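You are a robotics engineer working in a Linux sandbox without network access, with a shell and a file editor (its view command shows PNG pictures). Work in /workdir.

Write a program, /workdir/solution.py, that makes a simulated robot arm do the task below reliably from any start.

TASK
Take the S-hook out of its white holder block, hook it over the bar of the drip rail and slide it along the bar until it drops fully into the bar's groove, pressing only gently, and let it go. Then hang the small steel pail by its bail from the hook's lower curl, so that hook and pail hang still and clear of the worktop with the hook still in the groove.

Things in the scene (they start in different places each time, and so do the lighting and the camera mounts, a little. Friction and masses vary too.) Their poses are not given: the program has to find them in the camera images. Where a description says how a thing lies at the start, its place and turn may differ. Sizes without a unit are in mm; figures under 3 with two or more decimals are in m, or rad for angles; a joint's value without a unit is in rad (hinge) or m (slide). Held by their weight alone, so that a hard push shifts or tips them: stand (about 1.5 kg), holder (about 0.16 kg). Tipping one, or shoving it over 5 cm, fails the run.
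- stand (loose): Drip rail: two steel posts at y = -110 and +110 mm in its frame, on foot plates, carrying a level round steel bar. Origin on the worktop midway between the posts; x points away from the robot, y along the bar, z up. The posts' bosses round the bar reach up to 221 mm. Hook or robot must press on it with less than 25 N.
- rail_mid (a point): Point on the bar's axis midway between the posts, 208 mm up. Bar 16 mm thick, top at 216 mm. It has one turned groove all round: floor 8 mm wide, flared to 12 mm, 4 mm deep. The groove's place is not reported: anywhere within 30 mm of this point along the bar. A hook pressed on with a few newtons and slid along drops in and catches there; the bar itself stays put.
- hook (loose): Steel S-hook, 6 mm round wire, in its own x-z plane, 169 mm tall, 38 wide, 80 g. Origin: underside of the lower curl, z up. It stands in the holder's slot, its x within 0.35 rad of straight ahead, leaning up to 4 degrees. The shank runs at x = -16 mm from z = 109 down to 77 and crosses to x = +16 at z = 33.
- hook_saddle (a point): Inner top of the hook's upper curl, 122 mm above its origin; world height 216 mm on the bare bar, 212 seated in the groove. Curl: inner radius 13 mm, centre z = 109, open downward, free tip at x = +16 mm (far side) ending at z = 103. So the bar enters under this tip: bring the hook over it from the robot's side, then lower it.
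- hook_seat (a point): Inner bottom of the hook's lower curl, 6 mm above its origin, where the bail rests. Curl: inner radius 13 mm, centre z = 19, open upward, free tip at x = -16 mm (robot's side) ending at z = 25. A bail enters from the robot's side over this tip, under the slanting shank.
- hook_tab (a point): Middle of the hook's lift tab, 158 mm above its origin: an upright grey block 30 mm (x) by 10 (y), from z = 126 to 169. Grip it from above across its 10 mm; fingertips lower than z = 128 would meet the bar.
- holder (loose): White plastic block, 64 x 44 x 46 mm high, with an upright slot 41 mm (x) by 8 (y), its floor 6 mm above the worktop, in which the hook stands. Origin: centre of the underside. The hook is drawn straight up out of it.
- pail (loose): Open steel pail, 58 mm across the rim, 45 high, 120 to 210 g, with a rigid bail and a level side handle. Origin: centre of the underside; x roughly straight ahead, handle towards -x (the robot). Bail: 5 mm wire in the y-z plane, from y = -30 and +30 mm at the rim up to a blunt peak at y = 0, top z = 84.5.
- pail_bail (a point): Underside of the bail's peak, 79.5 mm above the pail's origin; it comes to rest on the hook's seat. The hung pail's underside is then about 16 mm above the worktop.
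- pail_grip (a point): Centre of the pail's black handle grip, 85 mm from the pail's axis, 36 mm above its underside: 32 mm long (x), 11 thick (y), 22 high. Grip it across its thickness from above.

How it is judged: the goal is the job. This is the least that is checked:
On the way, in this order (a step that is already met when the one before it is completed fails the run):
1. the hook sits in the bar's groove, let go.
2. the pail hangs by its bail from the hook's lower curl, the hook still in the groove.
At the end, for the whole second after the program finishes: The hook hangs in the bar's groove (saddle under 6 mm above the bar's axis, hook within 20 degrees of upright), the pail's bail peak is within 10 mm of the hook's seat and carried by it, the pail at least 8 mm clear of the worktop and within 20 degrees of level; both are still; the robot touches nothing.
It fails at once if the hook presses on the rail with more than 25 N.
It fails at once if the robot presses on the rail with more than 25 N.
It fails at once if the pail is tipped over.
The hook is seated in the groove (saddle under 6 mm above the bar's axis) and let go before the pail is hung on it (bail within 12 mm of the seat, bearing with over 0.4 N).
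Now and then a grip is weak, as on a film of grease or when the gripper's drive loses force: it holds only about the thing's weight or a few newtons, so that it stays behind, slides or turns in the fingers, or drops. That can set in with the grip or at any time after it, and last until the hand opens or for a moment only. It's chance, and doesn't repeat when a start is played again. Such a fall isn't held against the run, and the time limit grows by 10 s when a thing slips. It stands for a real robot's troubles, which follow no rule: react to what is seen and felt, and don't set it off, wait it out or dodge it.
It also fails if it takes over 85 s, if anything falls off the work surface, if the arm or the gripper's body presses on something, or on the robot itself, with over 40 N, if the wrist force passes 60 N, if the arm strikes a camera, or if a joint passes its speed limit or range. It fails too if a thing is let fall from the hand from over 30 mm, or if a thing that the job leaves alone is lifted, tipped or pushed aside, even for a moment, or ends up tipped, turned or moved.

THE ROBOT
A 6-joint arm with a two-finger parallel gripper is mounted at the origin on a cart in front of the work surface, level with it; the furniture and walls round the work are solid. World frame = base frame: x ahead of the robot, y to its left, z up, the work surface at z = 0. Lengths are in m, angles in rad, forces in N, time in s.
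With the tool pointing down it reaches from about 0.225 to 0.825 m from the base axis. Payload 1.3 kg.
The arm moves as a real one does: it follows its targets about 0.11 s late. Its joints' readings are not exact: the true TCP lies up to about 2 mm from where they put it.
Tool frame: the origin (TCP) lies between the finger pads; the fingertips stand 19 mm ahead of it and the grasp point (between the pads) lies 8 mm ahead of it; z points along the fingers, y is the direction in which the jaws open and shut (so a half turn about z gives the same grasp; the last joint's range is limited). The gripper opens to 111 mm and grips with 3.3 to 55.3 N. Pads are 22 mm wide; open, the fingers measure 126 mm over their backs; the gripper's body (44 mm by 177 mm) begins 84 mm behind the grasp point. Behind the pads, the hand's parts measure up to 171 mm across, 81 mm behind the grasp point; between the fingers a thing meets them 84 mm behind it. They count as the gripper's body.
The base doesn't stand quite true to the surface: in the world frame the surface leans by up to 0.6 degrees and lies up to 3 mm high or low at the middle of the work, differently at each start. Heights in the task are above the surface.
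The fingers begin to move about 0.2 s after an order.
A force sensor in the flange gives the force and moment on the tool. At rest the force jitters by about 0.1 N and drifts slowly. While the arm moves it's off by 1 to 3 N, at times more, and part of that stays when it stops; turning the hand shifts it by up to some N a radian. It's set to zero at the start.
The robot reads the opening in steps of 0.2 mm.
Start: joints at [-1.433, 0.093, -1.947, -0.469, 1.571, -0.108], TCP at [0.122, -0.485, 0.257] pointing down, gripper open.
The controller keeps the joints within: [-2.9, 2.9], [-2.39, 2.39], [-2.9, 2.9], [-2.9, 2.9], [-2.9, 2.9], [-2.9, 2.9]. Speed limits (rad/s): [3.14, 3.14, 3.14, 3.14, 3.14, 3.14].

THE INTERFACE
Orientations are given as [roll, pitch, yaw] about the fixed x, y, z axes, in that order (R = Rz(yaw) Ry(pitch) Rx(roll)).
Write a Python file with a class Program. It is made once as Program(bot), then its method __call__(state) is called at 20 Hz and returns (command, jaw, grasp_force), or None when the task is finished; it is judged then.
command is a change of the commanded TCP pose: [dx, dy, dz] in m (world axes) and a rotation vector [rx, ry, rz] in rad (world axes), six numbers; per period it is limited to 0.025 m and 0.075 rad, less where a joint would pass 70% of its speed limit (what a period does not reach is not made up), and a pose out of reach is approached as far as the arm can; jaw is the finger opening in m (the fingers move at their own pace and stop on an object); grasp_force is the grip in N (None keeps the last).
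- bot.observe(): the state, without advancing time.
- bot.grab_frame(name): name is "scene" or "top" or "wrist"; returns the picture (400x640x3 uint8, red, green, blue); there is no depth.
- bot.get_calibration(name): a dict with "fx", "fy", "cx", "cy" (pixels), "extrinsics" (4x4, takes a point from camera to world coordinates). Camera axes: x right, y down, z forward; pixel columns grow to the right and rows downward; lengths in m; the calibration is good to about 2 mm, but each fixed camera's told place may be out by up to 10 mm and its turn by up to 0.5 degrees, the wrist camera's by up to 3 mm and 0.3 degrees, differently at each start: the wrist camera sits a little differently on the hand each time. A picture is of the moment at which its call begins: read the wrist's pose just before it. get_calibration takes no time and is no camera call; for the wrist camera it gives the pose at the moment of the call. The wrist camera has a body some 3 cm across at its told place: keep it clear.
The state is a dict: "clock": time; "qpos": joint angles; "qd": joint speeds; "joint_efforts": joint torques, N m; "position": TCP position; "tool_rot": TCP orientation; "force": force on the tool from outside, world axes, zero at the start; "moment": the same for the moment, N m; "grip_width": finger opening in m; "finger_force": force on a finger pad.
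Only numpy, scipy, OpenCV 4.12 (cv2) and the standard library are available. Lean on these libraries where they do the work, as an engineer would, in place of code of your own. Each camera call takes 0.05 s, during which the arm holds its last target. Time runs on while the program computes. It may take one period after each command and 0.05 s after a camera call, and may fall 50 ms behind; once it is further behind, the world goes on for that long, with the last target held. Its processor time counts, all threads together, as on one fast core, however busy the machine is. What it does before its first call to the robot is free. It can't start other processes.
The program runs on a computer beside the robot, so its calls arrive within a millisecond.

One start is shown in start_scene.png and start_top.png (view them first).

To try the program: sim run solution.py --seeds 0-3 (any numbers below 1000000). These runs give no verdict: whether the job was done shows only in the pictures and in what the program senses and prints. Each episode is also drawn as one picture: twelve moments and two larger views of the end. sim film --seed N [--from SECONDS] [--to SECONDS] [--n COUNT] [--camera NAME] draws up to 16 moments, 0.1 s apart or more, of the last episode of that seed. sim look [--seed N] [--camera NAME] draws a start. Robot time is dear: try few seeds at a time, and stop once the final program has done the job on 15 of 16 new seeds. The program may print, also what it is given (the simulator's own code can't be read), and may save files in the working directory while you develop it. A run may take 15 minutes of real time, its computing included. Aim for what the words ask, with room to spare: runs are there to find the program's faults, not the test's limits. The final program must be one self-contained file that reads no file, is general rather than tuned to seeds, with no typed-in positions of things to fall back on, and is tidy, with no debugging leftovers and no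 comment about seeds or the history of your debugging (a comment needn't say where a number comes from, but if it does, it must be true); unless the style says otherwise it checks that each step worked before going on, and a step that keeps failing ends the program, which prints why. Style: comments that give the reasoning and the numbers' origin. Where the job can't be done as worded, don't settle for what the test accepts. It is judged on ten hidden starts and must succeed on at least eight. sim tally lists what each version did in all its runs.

View /workdir/start_scene.png

View /workdir/start_top.png

```bash
cd /workdir; ls -la; sim --help; sim run --help; sim look --help; sim film --help; nproc; python3 -V
```

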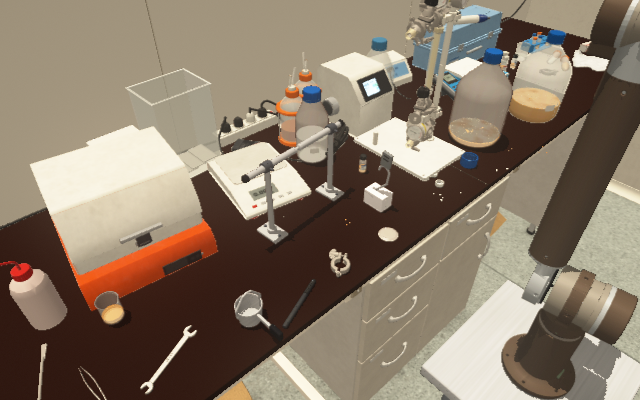

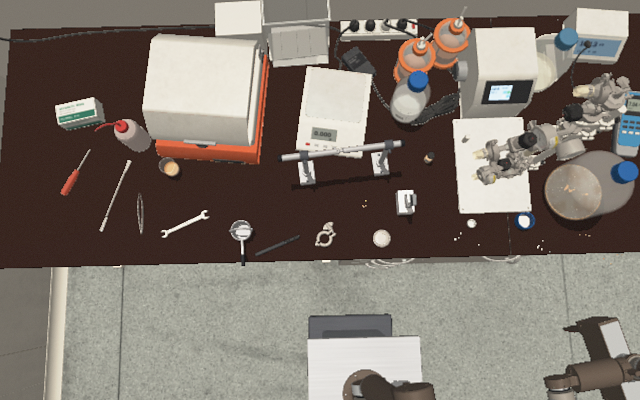

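```text
total 740
drwxr-xr-x  3 agent agent   4096 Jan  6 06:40 .
drwxr-xr-x 23 root  root    4096 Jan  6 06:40 ..
drwxr-xr-x  2 agent agent   4096 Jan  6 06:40 pics
-rw-r--r--  1 agent agent 338110 Jan  1  1970 start_scene.png
-rw-r--r--  1 agent agent 404856 Jan  1  1970 start_top.png
usage: sim [-h] {run,look,film,tally} ...

positional arguments:
  {run,look,film,tally}

options:
  -h, --help            show this help message and exit
usage: sim run [-h] [--seeds SEEDS] [--film] program

positional arguments:
  program

options:
  -h, --help     show this help message and exit
  --seeds SEEDS
  --film
usage: sim look [-h] [--seed SEED] [--camera CAMERA]

options:
  -h, --help       show this help message and exit
  --seed SEED
  --camera CAMERA
usage: sim film [-h] [--seed SEED] [--from START] [--to STOP] [--n N]
                [--camera CAMERA]

options:
  -h, --help       show this help message and exit
  --seed SEED
  --from START
  --to STOP
  --n N
  --camera CAMERA
4
Python 3.13.15
```

```bash
cd /workdir; for s in 1 2 3 4 5 6; do sim look --seed $s --camera top; sim look --seed $s --camera scene; done; sim look --seed 1 --camera wrist; ls pics; python3 -c "import numpy,scipy,cv2;print(numpy.__version__,scipy.__version__)"; pip list 2>/dev/null
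```

```text
picture: /workdir/pics/look_1.png
picture: /workdir/pics/look_2.png
picture: /workdir/pics/look_3.png
picture: /workdir/pics/look_4.png
picture: /workdir/pics/look_5.png
picture: /workdir/pics/look_6.png
picture: /workdir/pics/look_7.png
picture: /workdir/pics/look_8.png
picture: /workdir/pics/look_9.png
picture: /workdir/pics/look_10.png
picture: /workdir/pics/look_11.png
picture: /workdir/pics/look_12.png
picture: /workdir/pics/look_13.png
look_1.png
look_10.png
look_11.png
look_12.png
look_13.png
look_2.png
look_3.png
look_4.png
look_5.png
look_6.png
look_7.png
look_8.png
look_9.png
2.3.5 1.16.1
```

```bash
cd /workdir; python3 -c "
import cv2,numpy as np
I=[cv2.imread(f'pics/look_{i}.png') for i in range(1,14)]
print([i.shape for i in I])
cv2.imwrite('a.png',np.vstack([np.hstack([I[0],I[2],I[4]]),np.hstack([I[6],I[8],I[10]])]))
cv2.imwrite('b.png',np.vstack([np.hstack([I[1],I[3],I[5]]),np.hstack([I[7],I[9],I[11]])]))
"
```

View /workdir/a.png

View /workdir/b.png

View /workdir/pics/look_13.png

```text
[(400, 640, 3), (400, 640, 3), (400, 640, 3), (400, 640, 3), (400, 640, 3), (400, 640, 3), (400, 640, 3), (400, 640, 3), (400, 640, 3), (400, 640, 3), (400, 640, 3), (400, 640, 3), (400, 640, 3)]
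```

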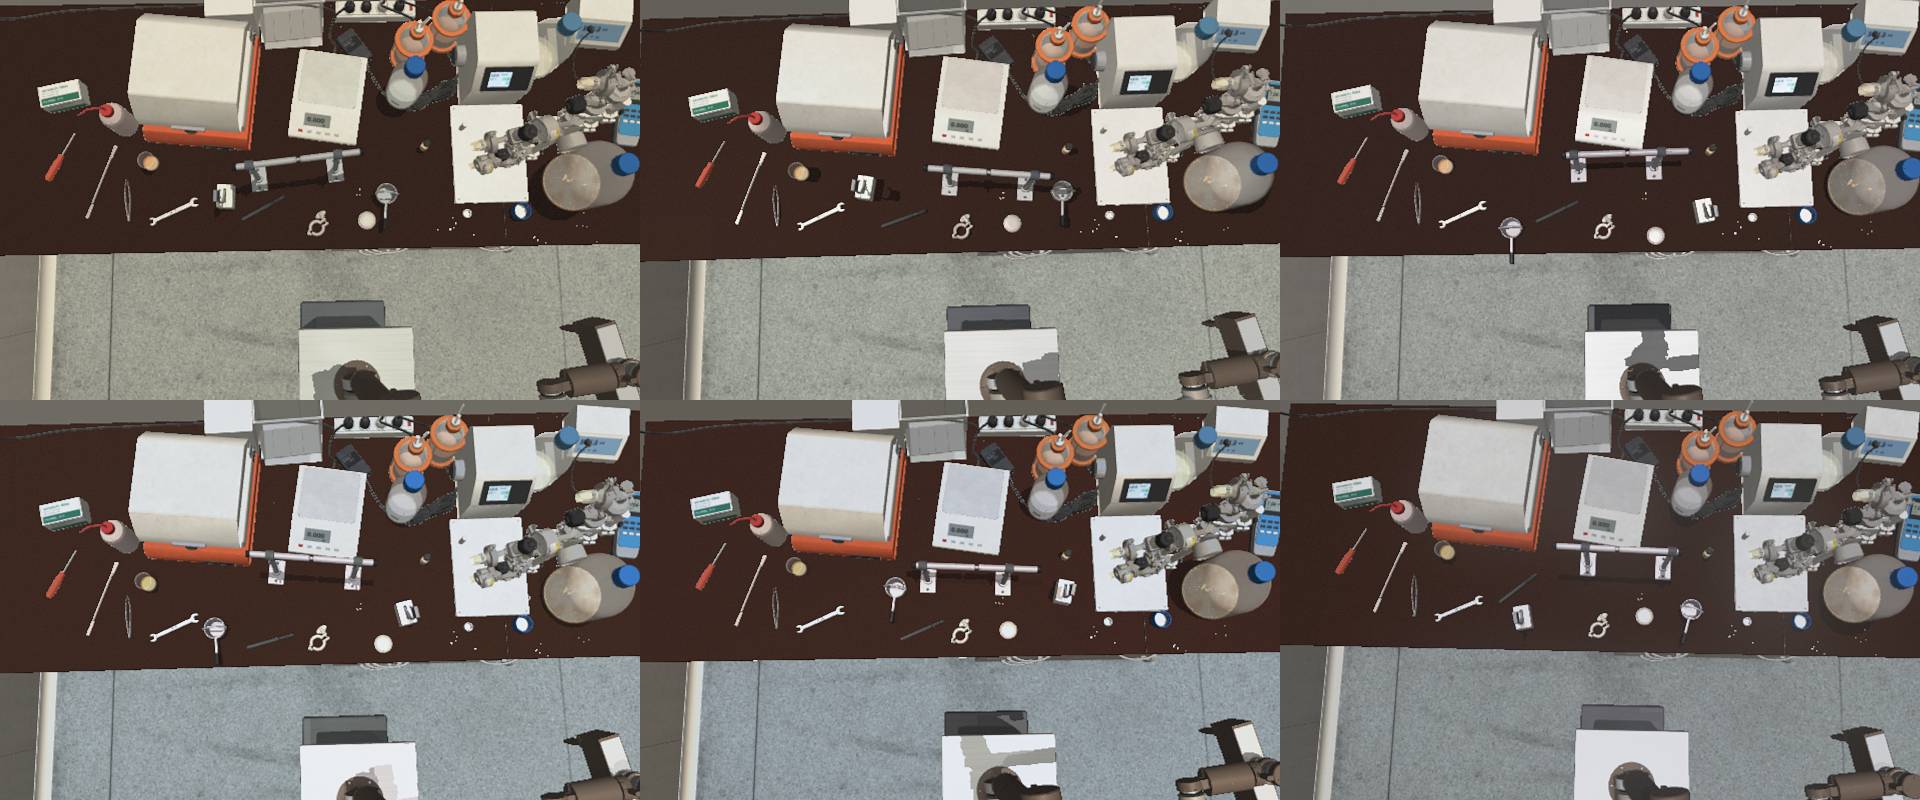

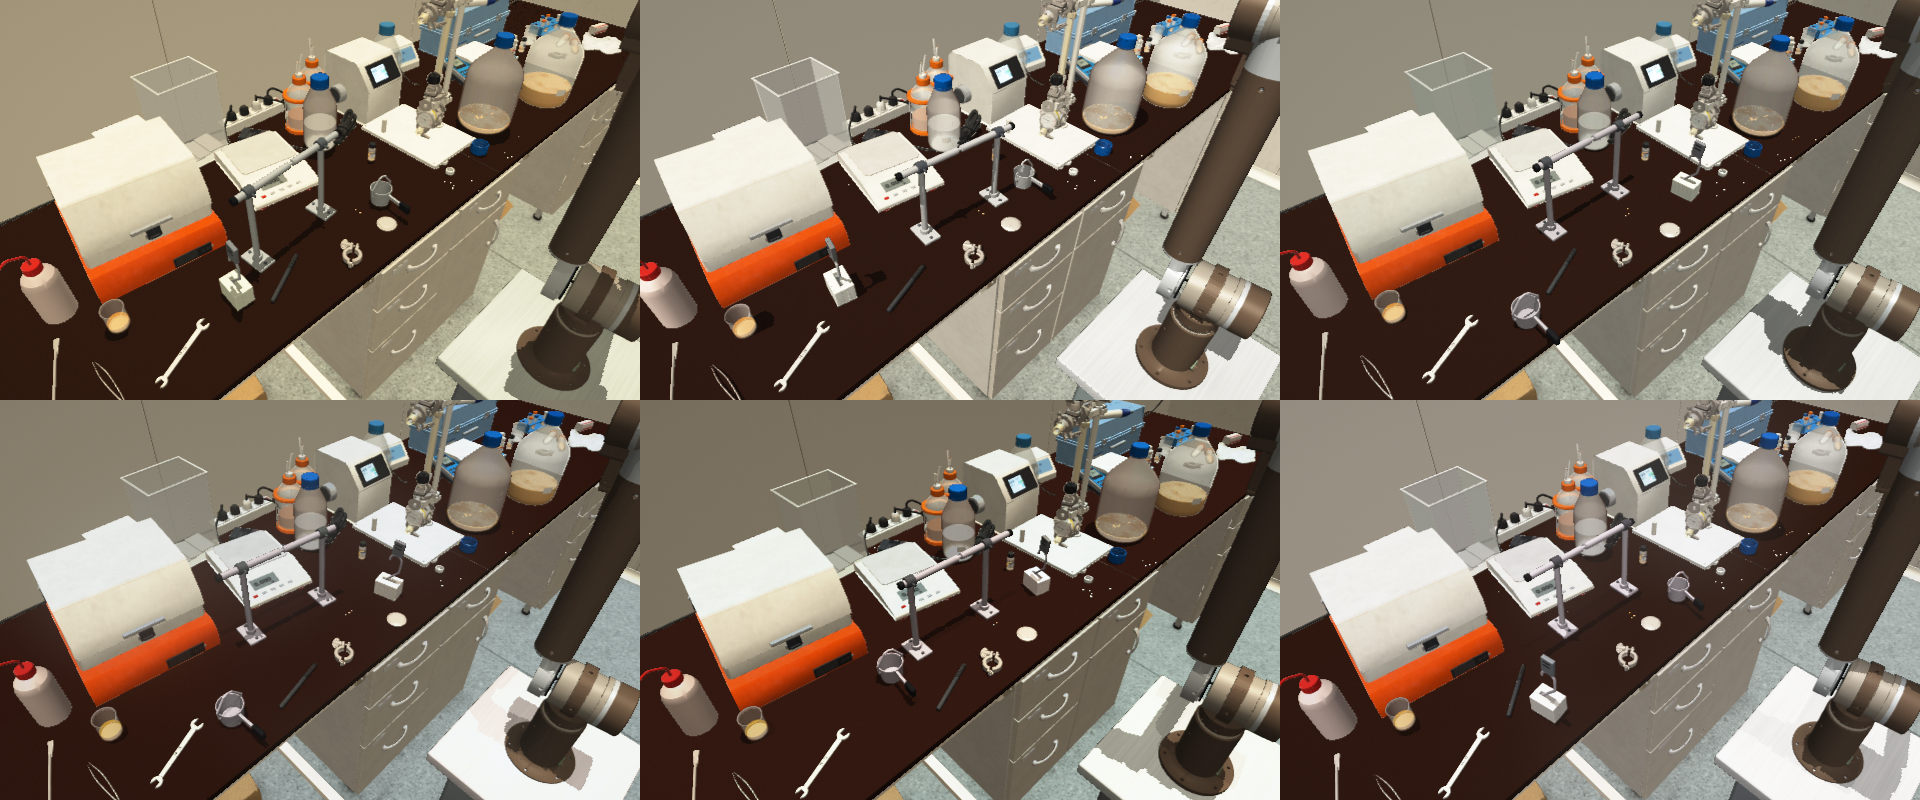

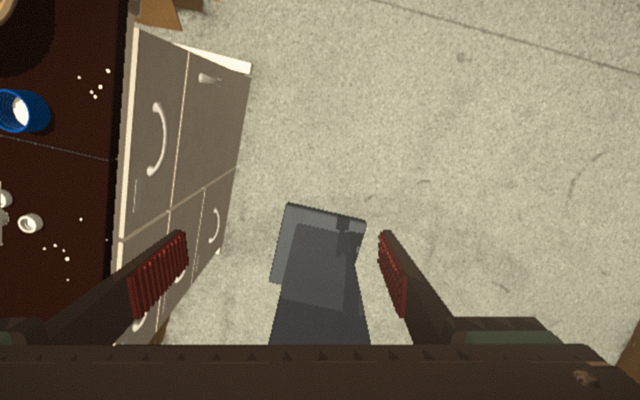

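```bash
cd /workdir; mkdir -p dev; cat > dev/p0.py <<'E'
import numpy as np, cv2
from scipy.spatial.transform import Rotation as Ro
np.set_printoptions(precision=4,suppress=True)
class Program:
    def __init__(s,bot):
        s.bot=bot
        st=bot.observe(); print(st)
        for n in ['scene','top','wrist']:
            c=bot.get_calibration(n); print(n,c)
        T=np.eye(4);T[:3,:3]=Ro.from_euler('xyz',st['tool_rot']).as_matrix();T[:3,3]=st['position']
        print(T);print(np.linalg.inv(T)@np.array(c['extrinsics']))
    def __call__(s,st): return None
E
sim run dev/p0.py --seeds 1; ls pics
```

```text
seed 1: ran (1.3 s)
  peaks (forces smoothed over 0.04 s; joint_speed as a share of its limit): {'wrist_N': 0.01, 'joint_speed': 0.0}
  printed:
    {'clock': 0.0, 'qpos': array([-1.4369,  0.0928, -1.9476, -0.4594,  1.5681, -0.1076]), 'qd': array([-0.0008, -0.    ,  0.0012,  0.0003, -0.    ,  0.0017]), 'joint_efforts': array([  0.0965, -16.5139,  12.0362,  -1.6356,   0.0105,   0.0071]), 'position': array([ 0.1188, -0.4834,  0.2557]), 'tool_rot': array([ 3.14  ,  0.0105, -1.3293]), 'force': array([0., 0., 0.]), 'moment': array([0.0124, 0.0083, 0.0047]), 'finger_force': 0.0, 'grip_width': 0.1111}
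    scene {'fx': 449.07757034887624, 'fy': 449.07757034887624, 'cx': 321.7030865129237, 'cy': 195.63411071421217, 'extrinsics': array([[-0.6766, -0.4913,  0.5485, -0.0154],
           [-0.7363,  0.4517, -0.5038,  0.6143],
           [-0.0002, -0.7447, -0.6674,  0.7948],
           [ 0.    ,  0.    ,  0.    ,  1.    ]])}
    top {'fx': 506.38811715672915, 'fy': 506.38811715672915, 'cx': 321.82245843085036, 'cy': 201.81807794693825, 'extrinsics': array([[-0.019 , -0.9937,  0.1107,  0.3376],
           [-0.9998,  0.0186, -0.0045,  0.1059],
           [ 0.0025, -0.1108, -0.9938,  1.4366],
           [ 0.    ,  0.    ,  0.    ,  1.    ]])}
    wrist {'fx': 304.63619023512996, 'fy': 304.63619023512996, 'cx': 321.4319595010146, 'cy': 194.96247231200044, 'extrinsics': array([[-0.9711, -0.2294, -0.0666,  0.1169],
           [-0.2388,  0.9337,  0.2666, -0.5631],
           [ 0.0011,  0.2748, -0.9615,  0.4015],
           [ 0.    ,  0.    ,  0.    ,  1.    ]])}
    [[ 0.2392 -0.971  -0.0041  0.1188]
     [-0.9709 -0.2392  0.0098 -0.4834]
     [-0.0105  0.0016 -0.9999  0.2557]
     [ 0.      0.      0.      1.    ]]
    [[-0.0004 -0.9643 -0.2647  0.0754]
     [ 1.     -0.0002 -0.0006  0.0211]
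     [ 0.0005 -0.2647  0.9643 -0.1465]
     [ 0.      0.      0.      1.    ]]
1 run
look_1.png
look_10.png
look_11.png
look_12.png
look_13.png
look_2.png
look_3.png
look_4.png
look_5.png
look_6.png
look_7.png
look_8.png
look_9.png
```

```bash
cd /workdir; mkdir -p data; cat > dev/base.py <<'E'
import numpy as np, cv2, pickle, os, time
from scipy.spatial.transform import Rotation as Ro
np.set_printoptions(precision=4,suppress=True,linewidth=150)
def down(yaw=0,tilt=0): return Ro.from_euler('xyz',[np.pi,-tilt,yaw]).as_matrix()
class Base:
    def __init__(s,bot):
        s.bot=bot; s.st=bot.observe(); s.p=s.st['position'].copy(); s.R=Ro.from_euler('xyz',s.st['tool_rot']).as_matrix()
        s.jaw=0.11; s.f=20; s.g=s.run(); s.shots=[]
    def shot(s,n,tag=''):
        st=s.bot.observe(); c=s.bot.get_calibration(n); im=s.bot.grab_frame(n); s.shots.append((n,tag,st,c,im))
    def step(s,p,R):
        c=np.r_[p-s.p,Ro.from_matrix(R@s.R.T).as_rotvec()]; s.p=np.array(p);s.R=R
        yield c
    def wait(s,t):
        for _ in range(int(t*20)): yield np.zeros(6)
    def move(s,p,R,v=0.3,w=0.9):
        p=np.array(p,float);p0=s.p.copy();R0=s.R.copy();rv=Ro.from_matrix(R@R0.T).as_rotvec()
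        n=int(np.ceil(20*max(1.5*np.linalg.norm(p-p0)/v,1.5*np.linalg.norm(rv)/w,0.4)))
        for i in range(1,n+1):
            u=i/n;u=u*u*(3-2*u)
            yield from s.step(p0+u*(p-p0),Ro.from_rotvec(u*rv).as_matrix()@R0)
    def __call__(s,st):
        s.st=st
        try: c=next(s.g)
        except StopIteration:
            pickle.dump(s.shots,open(f'/workdir/data/{s.name}_{time.time():.2f}.pkl','wb')); return None
        return c,s.jaw,s.f
E
cat > dev/t1.py <<'E'
class Program(Base):
    name='sv'
    def run(s):
        s.shot('top');s.shot('scene')
        yield from s.move([0.30,-0.25,0.36],down(-0.6))
        for p,R in [([0.40,-0.12,0.30],down(0,0.26)),([0.42,0.08,0.30],down(0,0.5)),([0.40,0.28,0.30],down(0,0.26))]:
            yield from s.move(p,R); yield from s.wait(0.4); s.shot('wrist'); print(s.st['clock'],s.st['position']-s.p,s.st['qpos'],s.st['force'])
E
cat dev/base.py dev/t1.py > dev/p1.py; sim run dev/p1.py --seeds 1-3
python3 - <<'E'
import pickle,glob,cv2,numpy as np
rows=[]
for f in sorted(glob.glob('data/sv*')):
    S=pickle.load(open(f,'rb')); rows.append(np.hstack([x[4] for x in S[2:]]))
cv2.imwrite('a.png',np.vstack(rows)[...,::-1])
E
```

View /workdir/a.png

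```text
seed 1: ran (7.55 s)
  peaks (forces smoothed over 0.04 s; joint_speed as a share of its limit): {'wrist_N': 2.16, 'joint_speed': 0.29}
  printed:
    3.2 [ 0.003  -0.0016  0.0028] [-0.4822 -0.2314 -2.2416 -0.6815  1.6952 -0.4714] [0.6564 5.9771 1.1414]
    4.7 [ 0.0027 -0.0005  0.0019] [ 0.0763 -0.1903 -2.4173 -1.166   1.5384  0.0617] [-1.0761  5.5397  1.5122]
    6.2 [ 0.0025 -0.0017  0.0012] [ 0.5533 -0.0288 -2.0742 -0.7063  1.4314  0.5331] [0.0241 6.0317 1.0496]
seed 2: ran (7.55 s)
  peaks (forces smoothed over 0.04 s; joint_speed as a share of its limit): {'wrist_N': 2.05, 'joint_speed': 0.28}
  printed:
    3.2 [-0.0012 -0.0025  0.0088] [-0.4886 -0.2524 -2.245  -0.6774  1.6947 -0.4705] [-0.6324  1.6851  0.6745]
    4.7 [-0.0013 -0.0012  0.008 ] [ 0.0804 -0.2124 -2.4203 -1.1584  1.5278  0.0703] [-0.8183  1.8574  1.0356]
    6.2 [-0.0015 -0.0023  0.0073] [ 0.5629 -0.0452 -2.0744 -0.6951  1.4163  0.5472] [-0.3525  2.105   0.1753]
seed 3: ran (7.5 s)
  peaks (forces smoothed over 0.04 s; joint_speed as a share of its limit): {'wrist_N': 2.08, 'joint_speed': 0.3}
  printed:
    3.15 [-0.0027 -0.0054  0.0057] [-0.4951 -0.2487 -2.2487 -0.6787  1.6919 -0.4747] [-1.6216 -0.0978 -0.4806]
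    4.65 [-0.0028 -0.0041  0.0048] [ 0.0724 -0.213  -2.4268 -1.1578  1.5307  0.0666] [-1.9505  0.0451 -0.4444]
    6.15 [-0.0029 -0.0054  0.0041] [ 0.5576 -0.0478 -2.0832 -0.6955  1.4196  0.5457] [-1.8522  0.2363 -0.8453]
seed 1 drawn, picture: /workdir/pics/film_4_1.png
seed 2 drawn, picture: /workdir/pics/film_4_2.png
seed 3 drawn, picture: /workdir/pics/film_4_3.png
3 run
```

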